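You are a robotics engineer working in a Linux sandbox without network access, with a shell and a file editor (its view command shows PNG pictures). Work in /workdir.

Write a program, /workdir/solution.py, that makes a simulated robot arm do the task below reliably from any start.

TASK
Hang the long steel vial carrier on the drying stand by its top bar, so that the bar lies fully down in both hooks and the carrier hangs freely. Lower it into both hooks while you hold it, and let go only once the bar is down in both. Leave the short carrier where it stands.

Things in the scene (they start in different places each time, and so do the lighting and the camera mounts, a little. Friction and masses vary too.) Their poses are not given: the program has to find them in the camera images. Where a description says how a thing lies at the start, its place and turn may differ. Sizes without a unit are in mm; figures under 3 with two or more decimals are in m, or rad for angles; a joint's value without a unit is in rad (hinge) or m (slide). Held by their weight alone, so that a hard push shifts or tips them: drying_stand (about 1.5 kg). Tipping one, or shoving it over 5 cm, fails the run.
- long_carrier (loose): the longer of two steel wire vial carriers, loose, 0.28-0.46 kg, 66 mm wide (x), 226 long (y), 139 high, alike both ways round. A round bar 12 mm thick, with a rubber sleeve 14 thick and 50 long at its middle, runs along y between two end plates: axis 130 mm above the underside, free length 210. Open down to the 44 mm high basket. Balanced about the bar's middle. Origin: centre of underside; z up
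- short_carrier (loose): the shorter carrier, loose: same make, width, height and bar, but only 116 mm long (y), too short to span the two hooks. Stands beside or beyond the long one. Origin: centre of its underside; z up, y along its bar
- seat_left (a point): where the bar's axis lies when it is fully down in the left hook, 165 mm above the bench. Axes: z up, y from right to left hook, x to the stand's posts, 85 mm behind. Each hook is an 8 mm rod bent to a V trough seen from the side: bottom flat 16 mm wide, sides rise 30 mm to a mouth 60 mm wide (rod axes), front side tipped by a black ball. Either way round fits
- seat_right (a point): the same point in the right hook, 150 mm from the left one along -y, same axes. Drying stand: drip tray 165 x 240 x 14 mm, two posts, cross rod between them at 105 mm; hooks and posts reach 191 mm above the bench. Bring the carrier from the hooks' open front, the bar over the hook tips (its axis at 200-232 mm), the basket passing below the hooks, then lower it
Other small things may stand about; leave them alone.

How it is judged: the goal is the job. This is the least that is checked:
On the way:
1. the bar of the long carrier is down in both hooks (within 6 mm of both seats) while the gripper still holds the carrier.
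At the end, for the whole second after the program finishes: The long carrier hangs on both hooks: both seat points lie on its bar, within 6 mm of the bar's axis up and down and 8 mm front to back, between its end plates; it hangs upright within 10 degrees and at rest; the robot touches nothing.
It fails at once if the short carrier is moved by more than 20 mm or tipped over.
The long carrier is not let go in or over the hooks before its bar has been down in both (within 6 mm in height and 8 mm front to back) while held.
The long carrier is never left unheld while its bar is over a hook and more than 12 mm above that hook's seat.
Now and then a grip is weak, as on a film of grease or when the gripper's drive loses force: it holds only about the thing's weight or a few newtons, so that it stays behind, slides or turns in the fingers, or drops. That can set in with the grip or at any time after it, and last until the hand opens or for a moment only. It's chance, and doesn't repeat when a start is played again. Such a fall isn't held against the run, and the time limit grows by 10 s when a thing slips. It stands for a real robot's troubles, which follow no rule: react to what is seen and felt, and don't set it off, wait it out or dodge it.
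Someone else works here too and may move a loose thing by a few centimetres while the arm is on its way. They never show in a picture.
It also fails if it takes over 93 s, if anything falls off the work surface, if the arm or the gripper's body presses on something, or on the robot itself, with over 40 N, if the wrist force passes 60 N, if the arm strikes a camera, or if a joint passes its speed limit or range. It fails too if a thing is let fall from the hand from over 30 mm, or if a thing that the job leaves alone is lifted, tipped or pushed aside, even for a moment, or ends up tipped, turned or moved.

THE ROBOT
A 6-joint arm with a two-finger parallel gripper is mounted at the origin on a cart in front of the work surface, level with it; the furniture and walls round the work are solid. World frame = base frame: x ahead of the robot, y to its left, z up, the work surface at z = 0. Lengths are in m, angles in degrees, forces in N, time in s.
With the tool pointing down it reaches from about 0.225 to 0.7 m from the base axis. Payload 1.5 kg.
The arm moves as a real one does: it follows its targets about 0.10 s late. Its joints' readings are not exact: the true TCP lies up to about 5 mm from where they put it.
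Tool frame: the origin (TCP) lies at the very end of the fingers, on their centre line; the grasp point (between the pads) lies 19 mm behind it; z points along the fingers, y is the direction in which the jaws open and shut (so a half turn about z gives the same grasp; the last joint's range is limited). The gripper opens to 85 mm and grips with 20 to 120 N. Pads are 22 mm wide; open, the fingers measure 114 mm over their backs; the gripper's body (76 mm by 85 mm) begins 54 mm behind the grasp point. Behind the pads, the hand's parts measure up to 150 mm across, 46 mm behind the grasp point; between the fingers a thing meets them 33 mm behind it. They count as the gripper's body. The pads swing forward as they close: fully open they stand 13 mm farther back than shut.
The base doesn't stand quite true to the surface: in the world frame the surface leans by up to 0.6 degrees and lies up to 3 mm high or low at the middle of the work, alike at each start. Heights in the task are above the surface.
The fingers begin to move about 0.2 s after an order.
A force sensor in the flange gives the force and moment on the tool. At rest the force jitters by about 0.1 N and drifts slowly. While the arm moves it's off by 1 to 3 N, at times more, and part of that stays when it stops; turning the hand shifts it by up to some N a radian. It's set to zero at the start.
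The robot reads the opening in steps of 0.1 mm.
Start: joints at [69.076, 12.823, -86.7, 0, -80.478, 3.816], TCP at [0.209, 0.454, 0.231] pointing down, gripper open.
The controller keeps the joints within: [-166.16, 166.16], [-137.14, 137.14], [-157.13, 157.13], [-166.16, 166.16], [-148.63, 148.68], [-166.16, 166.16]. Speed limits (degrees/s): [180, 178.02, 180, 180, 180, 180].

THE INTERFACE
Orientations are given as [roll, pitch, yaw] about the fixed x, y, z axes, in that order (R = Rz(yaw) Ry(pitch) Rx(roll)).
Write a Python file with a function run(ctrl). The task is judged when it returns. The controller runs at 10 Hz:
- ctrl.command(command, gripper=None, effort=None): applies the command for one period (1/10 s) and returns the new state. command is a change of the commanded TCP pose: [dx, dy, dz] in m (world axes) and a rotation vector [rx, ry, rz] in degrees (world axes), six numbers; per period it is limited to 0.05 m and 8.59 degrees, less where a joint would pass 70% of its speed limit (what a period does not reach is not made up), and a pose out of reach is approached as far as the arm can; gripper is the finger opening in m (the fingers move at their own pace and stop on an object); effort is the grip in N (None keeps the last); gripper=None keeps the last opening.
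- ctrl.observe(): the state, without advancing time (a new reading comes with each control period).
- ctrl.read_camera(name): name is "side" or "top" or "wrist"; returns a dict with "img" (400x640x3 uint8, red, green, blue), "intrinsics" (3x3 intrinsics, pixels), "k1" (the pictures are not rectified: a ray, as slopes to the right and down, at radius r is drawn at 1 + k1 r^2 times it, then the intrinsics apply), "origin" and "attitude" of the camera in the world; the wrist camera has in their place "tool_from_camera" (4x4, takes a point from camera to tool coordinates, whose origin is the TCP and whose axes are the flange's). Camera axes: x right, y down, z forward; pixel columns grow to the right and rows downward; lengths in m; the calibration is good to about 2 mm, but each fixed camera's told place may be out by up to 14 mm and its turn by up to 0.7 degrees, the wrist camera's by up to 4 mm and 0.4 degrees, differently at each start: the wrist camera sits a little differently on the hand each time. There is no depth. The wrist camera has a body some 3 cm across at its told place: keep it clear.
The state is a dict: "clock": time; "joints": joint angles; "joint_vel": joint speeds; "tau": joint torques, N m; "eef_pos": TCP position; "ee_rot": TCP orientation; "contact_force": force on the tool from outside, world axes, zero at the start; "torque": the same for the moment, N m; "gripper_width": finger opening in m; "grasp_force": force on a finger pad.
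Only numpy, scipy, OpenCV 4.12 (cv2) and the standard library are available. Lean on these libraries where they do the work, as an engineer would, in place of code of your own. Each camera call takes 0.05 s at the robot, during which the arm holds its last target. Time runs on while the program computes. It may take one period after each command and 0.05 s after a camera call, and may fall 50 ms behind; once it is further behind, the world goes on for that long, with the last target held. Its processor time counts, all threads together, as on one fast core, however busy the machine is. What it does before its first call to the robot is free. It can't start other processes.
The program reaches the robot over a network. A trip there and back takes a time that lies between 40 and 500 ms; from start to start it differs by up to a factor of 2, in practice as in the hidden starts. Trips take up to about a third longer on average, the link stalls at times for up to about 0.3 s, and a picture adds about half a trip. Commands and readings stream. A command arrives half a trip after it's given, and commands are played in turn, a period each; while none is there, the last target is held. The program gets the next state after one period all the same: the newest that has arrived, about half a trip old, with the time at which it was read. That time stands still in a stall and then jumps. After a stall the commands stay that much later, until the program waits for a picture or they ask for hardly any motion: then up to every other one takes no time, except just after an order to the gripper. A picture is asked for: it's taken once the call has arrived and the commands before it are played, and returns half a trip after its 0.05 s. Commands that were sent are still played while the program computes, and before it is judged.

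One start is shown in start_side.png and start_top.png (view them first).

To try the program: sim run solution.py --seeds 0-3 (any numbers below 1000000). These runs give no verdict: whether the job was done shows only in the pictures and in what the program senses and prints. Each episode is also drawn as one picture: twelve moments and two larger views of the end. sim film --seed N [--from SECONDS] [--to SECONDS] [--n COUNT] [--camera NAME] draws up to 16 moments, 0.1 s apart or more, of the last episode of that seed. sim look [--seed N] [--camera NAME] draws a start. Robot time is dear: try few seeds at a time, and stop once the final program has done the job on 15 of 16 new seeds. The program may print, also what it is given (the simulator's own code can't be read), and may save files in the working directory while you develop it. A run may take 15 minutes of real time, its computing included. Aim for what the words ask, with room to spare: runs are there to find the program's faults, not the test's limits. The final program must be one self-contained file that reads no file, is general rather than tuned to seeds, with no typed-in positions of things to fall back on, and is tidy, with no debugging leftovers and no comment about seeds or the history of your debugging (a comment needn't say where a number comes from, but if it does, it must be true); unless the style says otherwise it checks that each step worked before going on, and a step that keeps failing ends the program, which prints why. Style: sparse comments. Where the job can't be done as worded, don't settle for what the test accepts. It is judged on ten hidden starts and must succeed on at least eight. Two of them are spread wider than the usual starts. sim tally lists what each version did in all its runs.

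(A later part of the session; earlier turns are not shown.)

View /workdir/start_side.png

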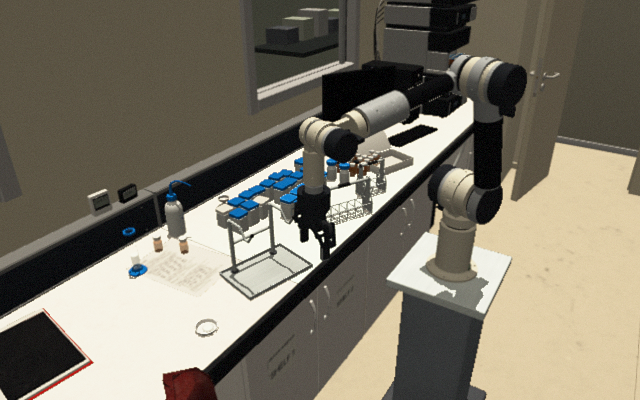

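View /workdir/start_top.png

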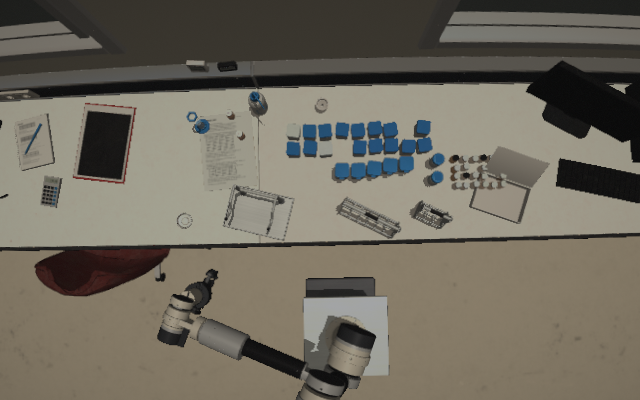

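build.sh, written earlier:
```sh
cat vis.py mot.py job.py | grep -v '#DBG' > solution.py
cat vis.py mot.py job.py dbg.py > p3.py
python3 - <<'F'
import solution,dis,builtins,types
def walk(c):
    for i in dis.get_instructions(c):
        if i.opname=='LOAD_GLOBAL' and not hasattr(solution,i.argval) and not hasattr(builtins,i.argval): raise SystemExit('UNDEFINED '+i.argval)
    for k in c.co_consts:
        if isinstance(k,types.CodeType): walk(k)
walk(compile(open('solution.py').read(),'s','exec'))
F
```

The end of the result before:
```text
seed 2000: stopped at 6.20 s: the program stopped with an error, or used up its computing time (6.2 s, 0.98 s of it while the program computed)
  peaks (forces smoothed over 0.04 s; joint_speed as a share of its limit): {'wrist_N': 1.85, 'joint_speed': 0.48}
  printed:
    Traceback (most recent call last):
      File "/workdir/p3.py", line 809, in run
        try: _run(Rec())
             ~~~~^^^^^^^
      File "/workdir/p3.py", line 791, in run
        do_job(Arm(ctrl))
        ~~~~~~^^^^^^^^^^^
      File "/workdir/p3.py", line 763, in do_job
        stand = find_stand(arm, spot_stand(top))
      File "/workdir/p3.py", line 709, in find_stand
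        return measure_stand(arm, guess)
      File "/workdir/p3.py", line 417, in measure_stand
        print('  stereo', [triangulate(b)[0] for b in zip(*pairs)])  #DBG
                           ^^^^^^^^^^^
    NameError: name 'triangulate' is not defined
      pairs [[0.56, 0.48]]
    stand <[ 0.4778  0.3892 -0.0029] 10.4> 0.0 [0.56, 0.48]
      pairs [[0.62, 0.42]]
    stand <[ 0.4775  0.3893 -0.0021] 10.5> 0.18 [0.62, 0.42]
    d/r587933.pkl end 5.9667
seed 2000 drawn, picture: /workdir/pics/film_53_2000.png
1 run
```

```bash
cd /workdir; sed -i "/'  stereo'/d" mot.py; sh build.sh && sim run p3.py --seeds 2000
```

```text
seed 2000: ran (54.89 s, 2.72 s of it while the program computed)
  peaks (forces smoothed over 0.04 s; joint_speed as a share of its limit): {'wrist_N': 9.79, 'joint_speed': 0.48}; upsets: ['drying_stand was moved 18 mm at 26.6 s']
  printed:
      pairs [[0.54, 0.45], [0.54, 0.27]]
    stand <[ 0.4774  0.3889 -0.0032] 10.4> 0.0 [0.54, 0.45]
      pairs [[0.63, 0.41]]
    stand <[ 0.4775  0.3891 -0.0029] 10.4> 0.34 [0.63, 0.41]
      fits [(3.81, <[ 0.4676 -0.1059  0.1294] 78.9>, 0.19)]
      fits [(2.25, <[ 0.4675 -0.1065  0.1309] 77.9>, 0.3)]
      fits [(2.32, <[ 0.4674 -0.1073  0.1309] 77.6>, 0.06)]
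      near <[ 0.4674 -0.1073  0.1309] 77.6> 0.0008410967918948857
      sleeve end [0.0245 0.0001] [3.3837 2.9317 2.6656]
      sleeve end [ 0.0246 -0.0012] [2.8974 3.2332 2.7145]
      sleeve end [ 0.0246 -0.0012] [2.9224 3.2051 2.7   ]
    weight 4.450959633353458 77.8917145729065 0.011543999999999999 20.4417
      pairs [[0.63, 0.53]]
    again <[ 0.4776  0.3893 -0.0029] 10.4> 0.15019669158994933 24.9667
      shift [ 0.0183 -0.0014  0.    ] [0.67]
    At 28 s: the stand has moved.
      pairs [[0.62, 0.51]]
    again <[ 0.4955  0.3889 -0.0029] 10.4> 0.1503934093481795 31.7917
      shift [ 0.0001 -0.0009  0.    ] [0.65]
      sleeve end [ 0.0247 -0.001 ] [3.4345 3.1846 2.6953]
      shift [-0.0006 -0.      0.    ] [0.31]
      seat [6.0043 7.1075] [-0.9948 -0.5767] 0.0015 -0.0009 0.0 48.0833
      shift [ 0.0001 -0.      0.    ] [0.38, 0.33]
      sleeve end [ 0.0248 -0.0012] [3.2012 3.0782 2.7913]
      fits [(2.64, <[0.4954 0.389  0.1636] 100.1>, 0.28)]
    final [0.0005 0.0009 0.1665] -0.29999999999999716
    swing 0.001640625
    The long carrier hangs in both hooks.
    d/r587933.pkl end 53.3667
seed 2000 drawn, picture: /workdir/pics/film_54_2000.png
1 run
```

```bash
cd /workdir; md5sum solution.py; for r in 3000-3003 3004-3007; do sim run solution.py --seeds $r | grep -v drawn; done
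```

```text
0ef0e0f011662dd7a7371e2938859e4c  solution.py
seed 3000: ran (53.72 s, 2.63 s of it while the program computed)
  peaks (forces smoothed over 0.04 s; joint_speed as a share of its limit): {'wrist_N': 8.92, 'joint_speed': 0.37}; upsets: ['drying_stand was moved 17 mm at 26.6 s']
  printed:
    At 28 s: the stand has moved.
    The long carrier hangs in both hooks.
seed 3001: ran (54.8 s, 3.09 s of it while the program computed)
  peaks (forces smoothed over 0.04 s; joint_speed as a share of its limit): {'wrist_N': 8.69, 'joint_speed': 0.26}
  printed:
    At 19 s: the grip is weak.
    The long carrier hangs in both hooks.
seed 3002: ran (62.06 s, 3.4 s of it while the program computed)
  peaks (forces smoothed over 0.04 s; joint_speed as a share of its limit): {'wrist_N': 18.37, 'joint_speed': 0.48}
  printed:
    At 18 s: the grip is weak.
    At 27 s: the grip is weak.
    The long carrier hangs in both hooks.
seed 3003: ran (47.83 s, 2.63 s of it while the program computed)
  peaks (forces smoothed over 0.04 s; joint_speed as a share of its limit): {'wrist_N': 9.21, 'joint_speed': 0.49}
  printed:
    The long carrier hangs in both hooks.
4 run
seed 3004: ran (42.88 s, 2.48 s of it while the program computed)
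  peaks (forces smoothed over 0.04 s; joint_speed as a share of its limit): {'wrist_N': 12.38, 'joint_speed': 0.49}
  printed:
    The long carrier hangs in both hooks.
seed 3005: ran (55.44 s, 2.31 s of it while the program computed)
  peaks (forces smoothed over 0.04 s; joint_speed as a share of its limit): {'wrist_N': 13.15, 'joint_speed': 0.31}; upsets: ['drying_stand was moved 35 mm at 27.1 s']
  printed:
    At 28 s: the stand has moved.
    The long carrier hangs in both hooks.
seed 3006: ran (51.68 s, 2.5 s of it while the program computed)
  peaks (forces smoothed over 0.04 s; joint_speed as a share of its limit): {'wrist_N': 9.19, 'joint_speed': 0.38}; upsets: ['drying_stand was moved 27 mm at 25.0 s']
  printed:
    At 26 s: the stand has moved.
    The long carrier hangs in both hooks.
seed 3007: ran (53.59 s, 2.68 s of it while the program computed)
  peaks (forces smoothed over 0.04 s; joint_speed as a share of its limit): {'wrist_N': 10.05, 'joint_speed': 0.3}; upsets: ['drying_stand was moved 22 mm at 26.7 s']
  printed:
    At 28 s: the stand has moved.
    The long carrier hangs in both hooks.
4 run
```

```bash
cd /workdir; for r in 3008-3011 3012-3015; do sim run solution.py --seeds $r | grep -v drawn; done; python3 -c "
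import cv2,glob,numpy as np
I=[cv2.imread(glob.glob(f'pics/film_*_{s}.png')[0])[675:] for s in range(3000,3016)]
for n,sl in (('m.png',np.s_[:,60:540]),('m2.png',np.s_[40:300,720:1060])):
  C=[cv2.resize(i[sl],(480,375)) for i in I];cv2.imwrite(n,np.vstack([np.hstack(C[i:i+4]) for i in range(0,16,4)]))"
```

View /workdir/m.png

View /workdir/m2.png

```text
seed 3008: ran (50.58 s, 2.52 s of it while the program computed)
  peaks (forces smoothed over 0.04 s; joint_speed as a share of its limit): {'wrist_N': 8.43, 'joint_speed': 0.24}; upsets: ['drying_stand was moved 26 mm at 24.6 s']
  printed:
    At 26 s: the stand has moved.
    The long carrier hangs in both hooks.
seed 3009: ran (53.08 s, 2.47 s of it while the program computed)
  peaks (forces smoothed over 0.04 s; joint_speed as a share of its limit): {'wrist_N': 10.68, 'joint_speed': 0.27}; upsets: ['drying_stand was moved 21 mm at 25.5 s']
  printed:
    At 27 s: the stand has moved.
    The long carrier hangs in both hooks.
seed 3010: ran (52.86 s, 2.31 s of it while the program computed)
  peaks (forces smoothed over 0.04 s; joint_speed as a share of its limit): {'wrist_N': 9.81, 'joint_speed': 0.28}; upsets: ['drying_stand was moved 18 mm at 25.1 s']
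  printed:
    At 26 s: the stand has moved.
    The long carrier hangs in both hooks.
seed 3011: ran (61.05 s, 2.76 s of it while the program computed)
  peaks (forces smoothed over 0.04 s; joint_speed as a share of its limit): {'wrist_N': 8.58, 'joint_speed': 0.32}; upsets: ['drying_stand was moved 27 mm at 34.3 s']
  printed:
    At 19 s: the grip is weak.
    At 35 s: the stand has moved.
    The long carrier hangs in both hooks.
4 run
seed 3012: ran (43.11 s, 2.59 s of it while the program computed)
  peaks (forces smoothed over 0.04 s; joint_speed as a share of its limit): {'wrist_N': 9.03, 'joint_speed': 0.29}
  printed:
    The long carrier hangs in both hooks.
seed 3013: ran (54.13 s, 2.65 s of it while the program computed)
  peaks (forces smoothed over 0.04 s; joint_speed as a share of its limit): {'wrist_N': 8.69, 'joint_speed': 0.35}
  printed:
    At 10 s: the hook tips were not seen.
    The long carrier hangs in both hooks.
seed 3014: ran (52.17 s, 2.55 s of it while the program computed)
  peaks (forces smoothed over 0.04 s; joint_speed as a share of its limit): {'wrist_N': 9.92, 'joint_speed': 0.47}; upsets: ['drying_stand was moved 22 mm at 25.9 s']
  printed:
    At 27 s: the stand has moved.
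    The long carrier hangs in both hooks.
seed 3015: ran (54.2 s, 2.49 s of it while the program computed)
  peaks (forces smoothed over 0.04 s; joint_speed as a share of its limit): {'wrist_N': 9.96, 'joint_speed': 0.31}; upsets: ['drying_stand was moved 17 mm at 26.7 s']
  printed:
    At 28 s: the stand has moved.
    The long carrier hangs in both hooks.
4 run
```

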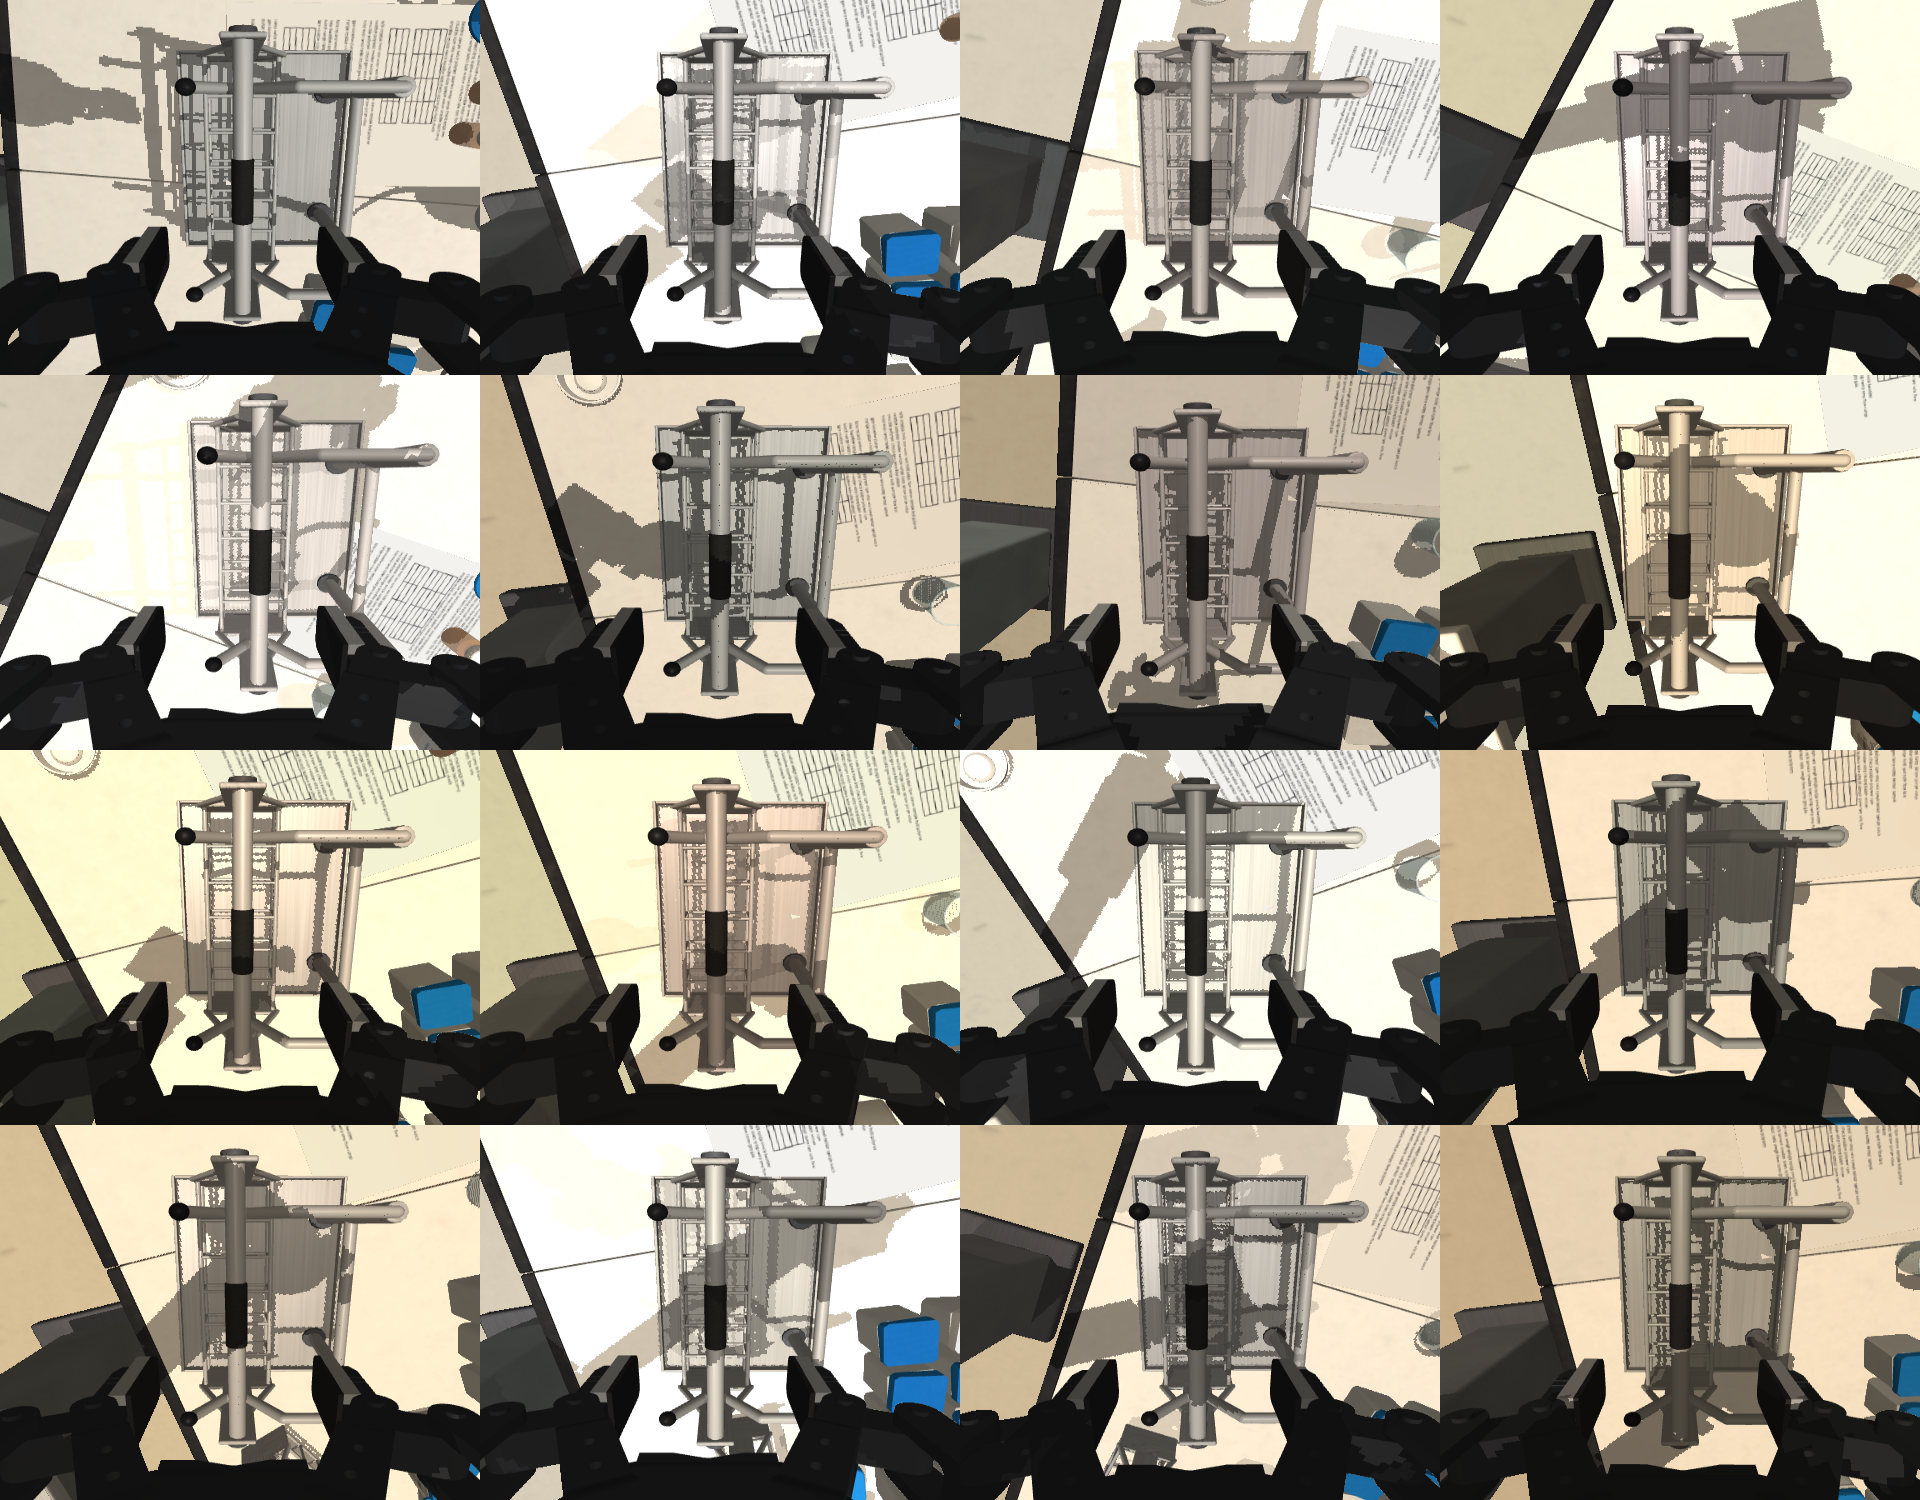

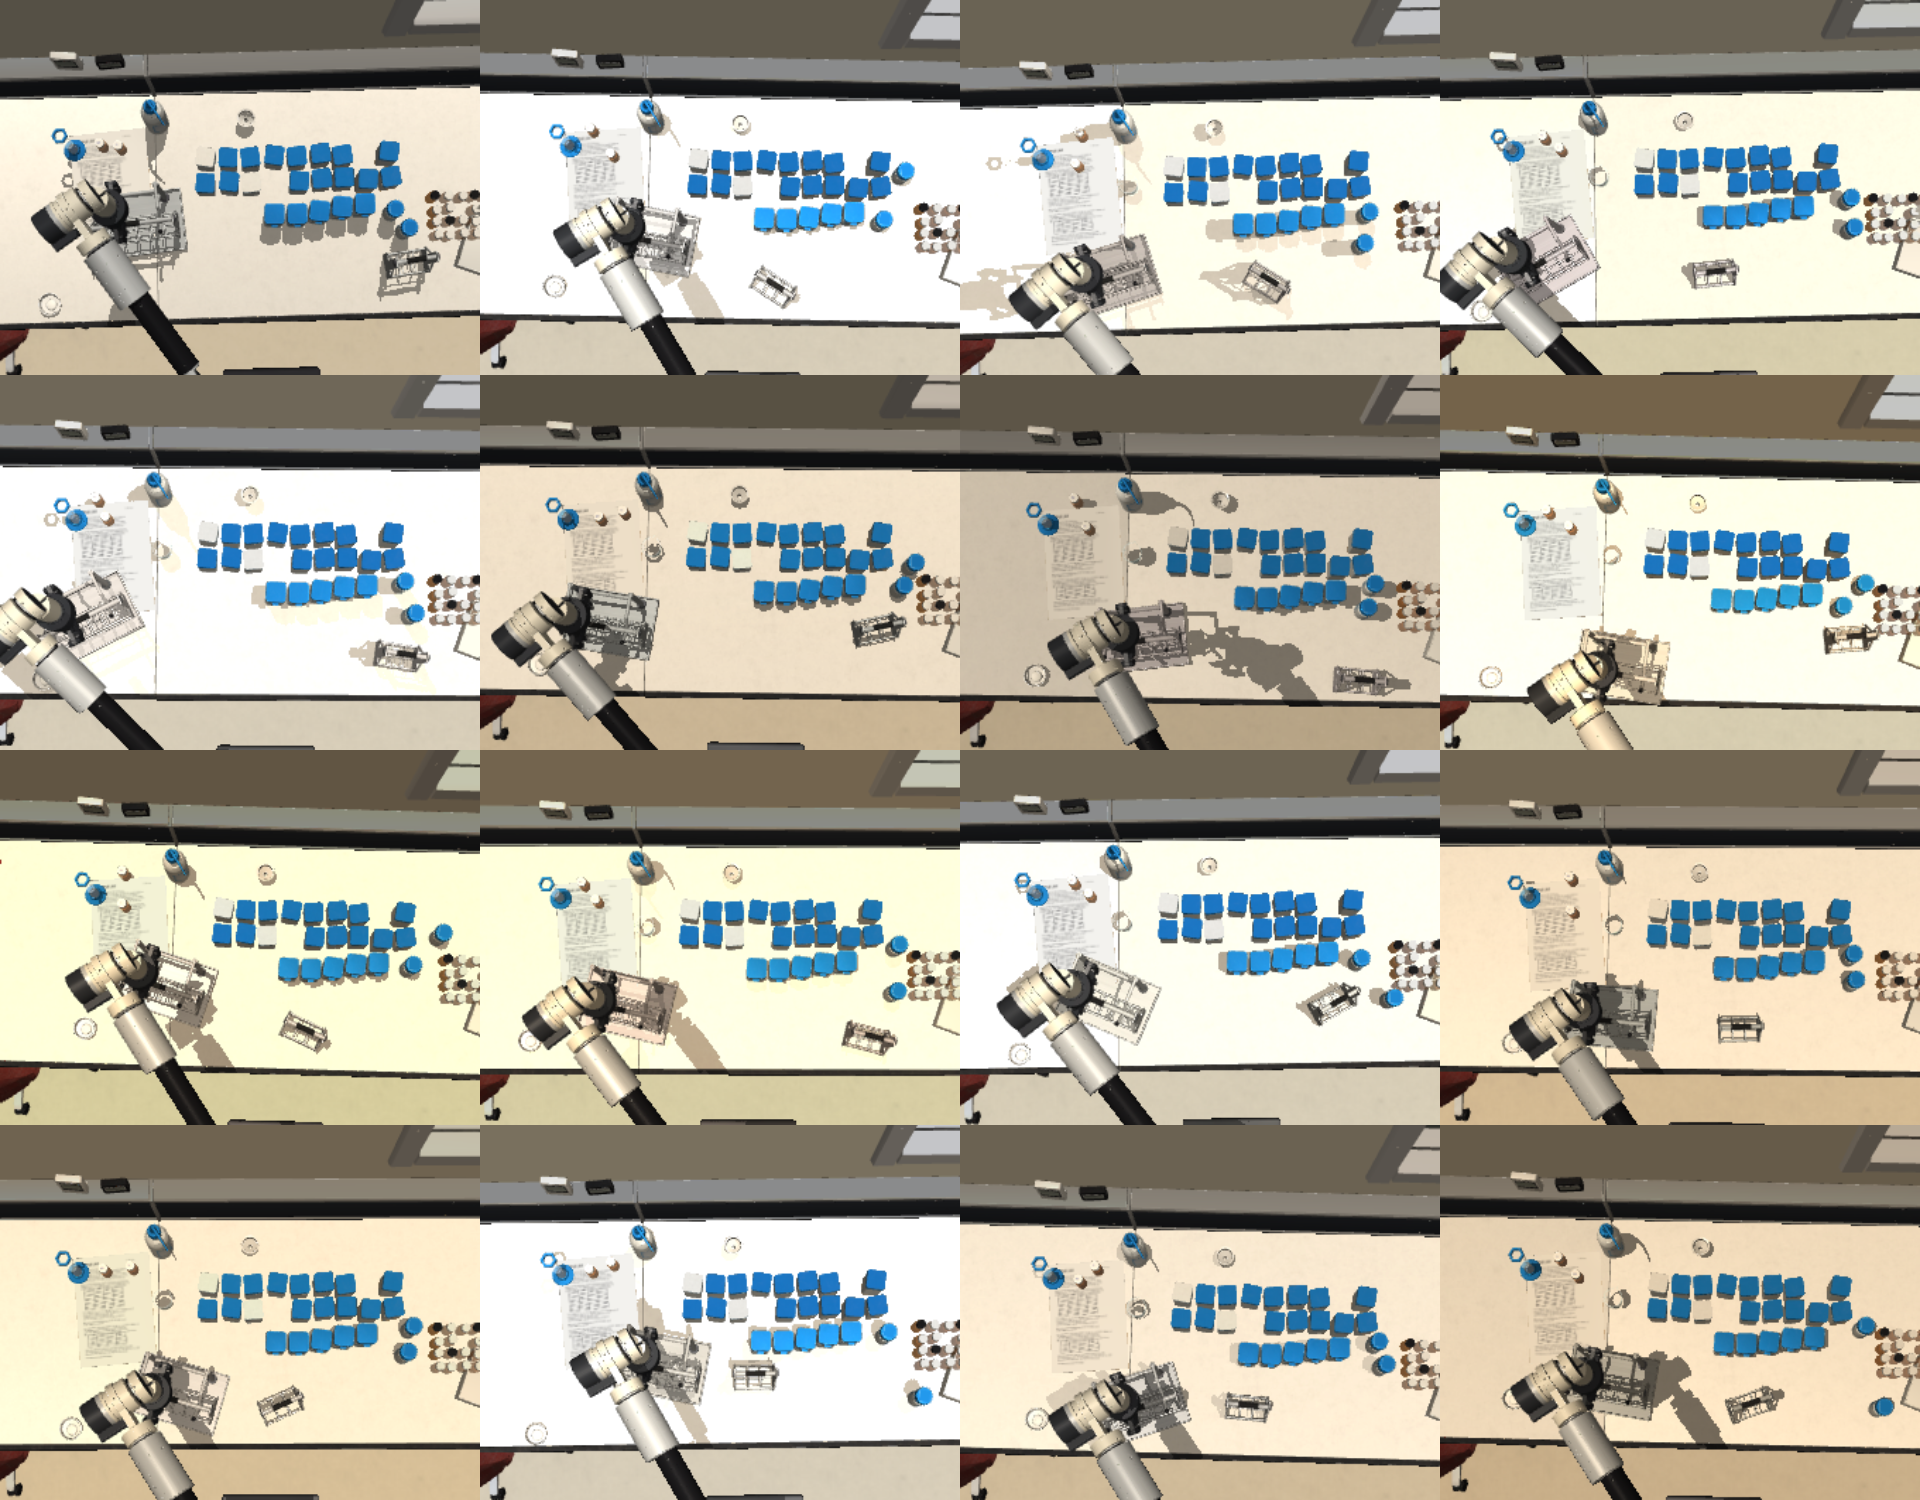

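```bash
cd /workdir; md5sum solution.py; sim tally | tail -30; grep -n '#\|print' solution.py; f=$(sim film --seed 3013 --camera top --from 0 --to 16 --n 9 | grep -o '/workdir[^ ]*png'); cp $f m.png
```

View /workdir/m.png

```text
0ef0e0f011662dd7a7371e2938859e4c  solution.py
versions 1-12: 24 runs
version 13, i_tilt.py: 1 runs, on seeds 45; peak wrist force 18 N, highest fall 0 mm, largest shift of a thing to be left alone 0 mm
version 14, i_mouth.py: 1 runs, on seeds 44; peak wrist force 7 N, highest fall 13 mm, largest shift of a thing to be left alone 0 mm
version 15, i_mouth.py: 1 runs, on seeds 44; peak wrist force 9 N, highest fall 12 mm, largest shift of a thing to be left alone 0 mm
version 16, p3.py: 3 runs, on seeds 7-9; peak wrist force 20 N, highest fall 0 mm, largest shift of a thing to be left alone 0 mm
version 17, i_short.py: 1 runs, on seeds 9; peak wrist force 10 N, highest fall 0 mm, largest shift of a thing to be left alone 0 mm
version 18, p3.py: 4 runs, on seeds 9-10,14,25; peak wrist force 11 N, highest fall 0 mm, largest shift of a thing to be left alone 0 mm
version 19, solution.py: 8 runs, on seeds 1000-1007; peak wrist force 12 N, highest fall 0 mm, largest shift of a thing to be left alone 0 mm
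version 20, solution.py: 8 runs, on seeds 2000-2007; peak wrist force 11 N, highest fall 0 mm, largest shift of a thing to be left alone 0 mm
version 21, i_short.py: 1 runs, on seeds 2000; peak wrist force 2 N, highest fall 0 mm, largest shift of a thing to be left alone 0 mm
version 22, p3.py: 1 runs, on seeds 2000; peak wrist force 2 N, highest fall 0 mm, largest shift of a thing to be left alone 0 mm
version 23, p3.py: 1 runs, on seeds 2000; peak wrist force 10 N, highest fall 0 mm, largest shift of a thing to be left alone 0 mm
version 24, solution.py as it stands: 16 runs, on seeds 3000-3015; peak wrist force 18 N, highest fall 0 mm, largest shift of a thing to be left alone 0 mm
21:# Stand frame: on the bench midway below the seats, x to the posts.
27:MOUTH_Z, ENTRY_Z, CARRY_Z = 0.200, 0.220, 0.340  # of the bar
28:HOVER_Z, TRAVEL_Z = 0.225, 0.280  # of the TCP
29:TIPS_X = -0.064  # where the end plates stop just short of the hook tips
30:CLEAR_X = -0.085  # where the basket clears them
31:FRONT_X = -0.120  # where it clears them even if the stand is moved
35:REACH, REACH_CENTRE_Z = 0.768, -0.042  # the sphere in which the elbow stays bent
118:# ---- Black features
174:# ---- Rough poses from the top camera
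225:    # Dark lines much longer than a sleeve, like the bench's edge, do not count.
244:# ---- The arm
323:        # The controller drops whatever part of a command it cannot reach.
355:# ---- Exact poses from the wrist camera
542:# ---- The job
545:    print(f"At {arm.state['clock']:.0f} s: {why}.")
614:        arm.move(Frame(stand.world([CLEAR_X, y, z]), arm.yaw), speed=0.08)  # out from under the hooks
625:    aside = 0.03 * np.sign(stand.pos[1])  # away from the middle of the bench and the short carrier
650:    # Readings come late, so go slowly all the way: the bar may have slid down or dropped in.
690:    print("The carrier was not seen to come to rest.")
779:        print("The long carrier hangs in both hooks.")
781:        print(f"Giving up: {why}.")
```

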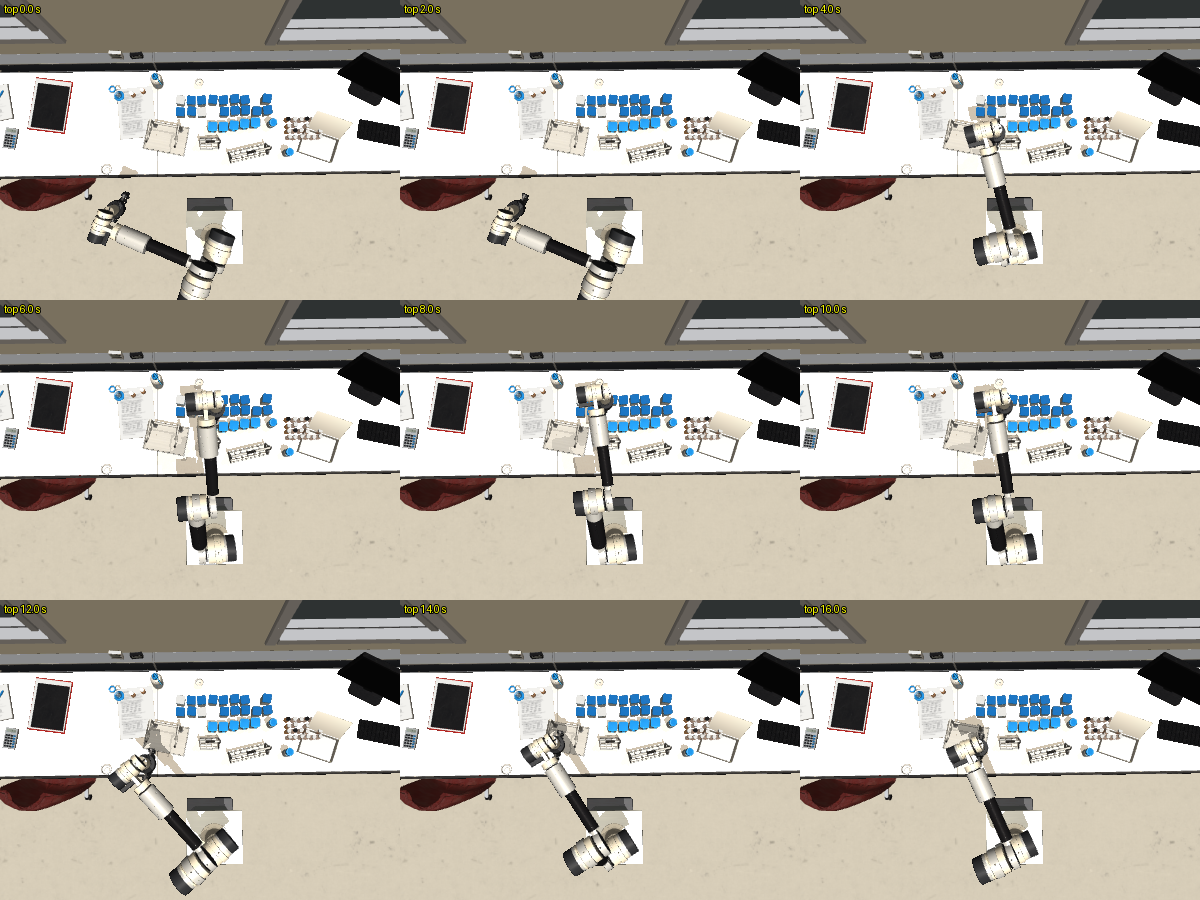

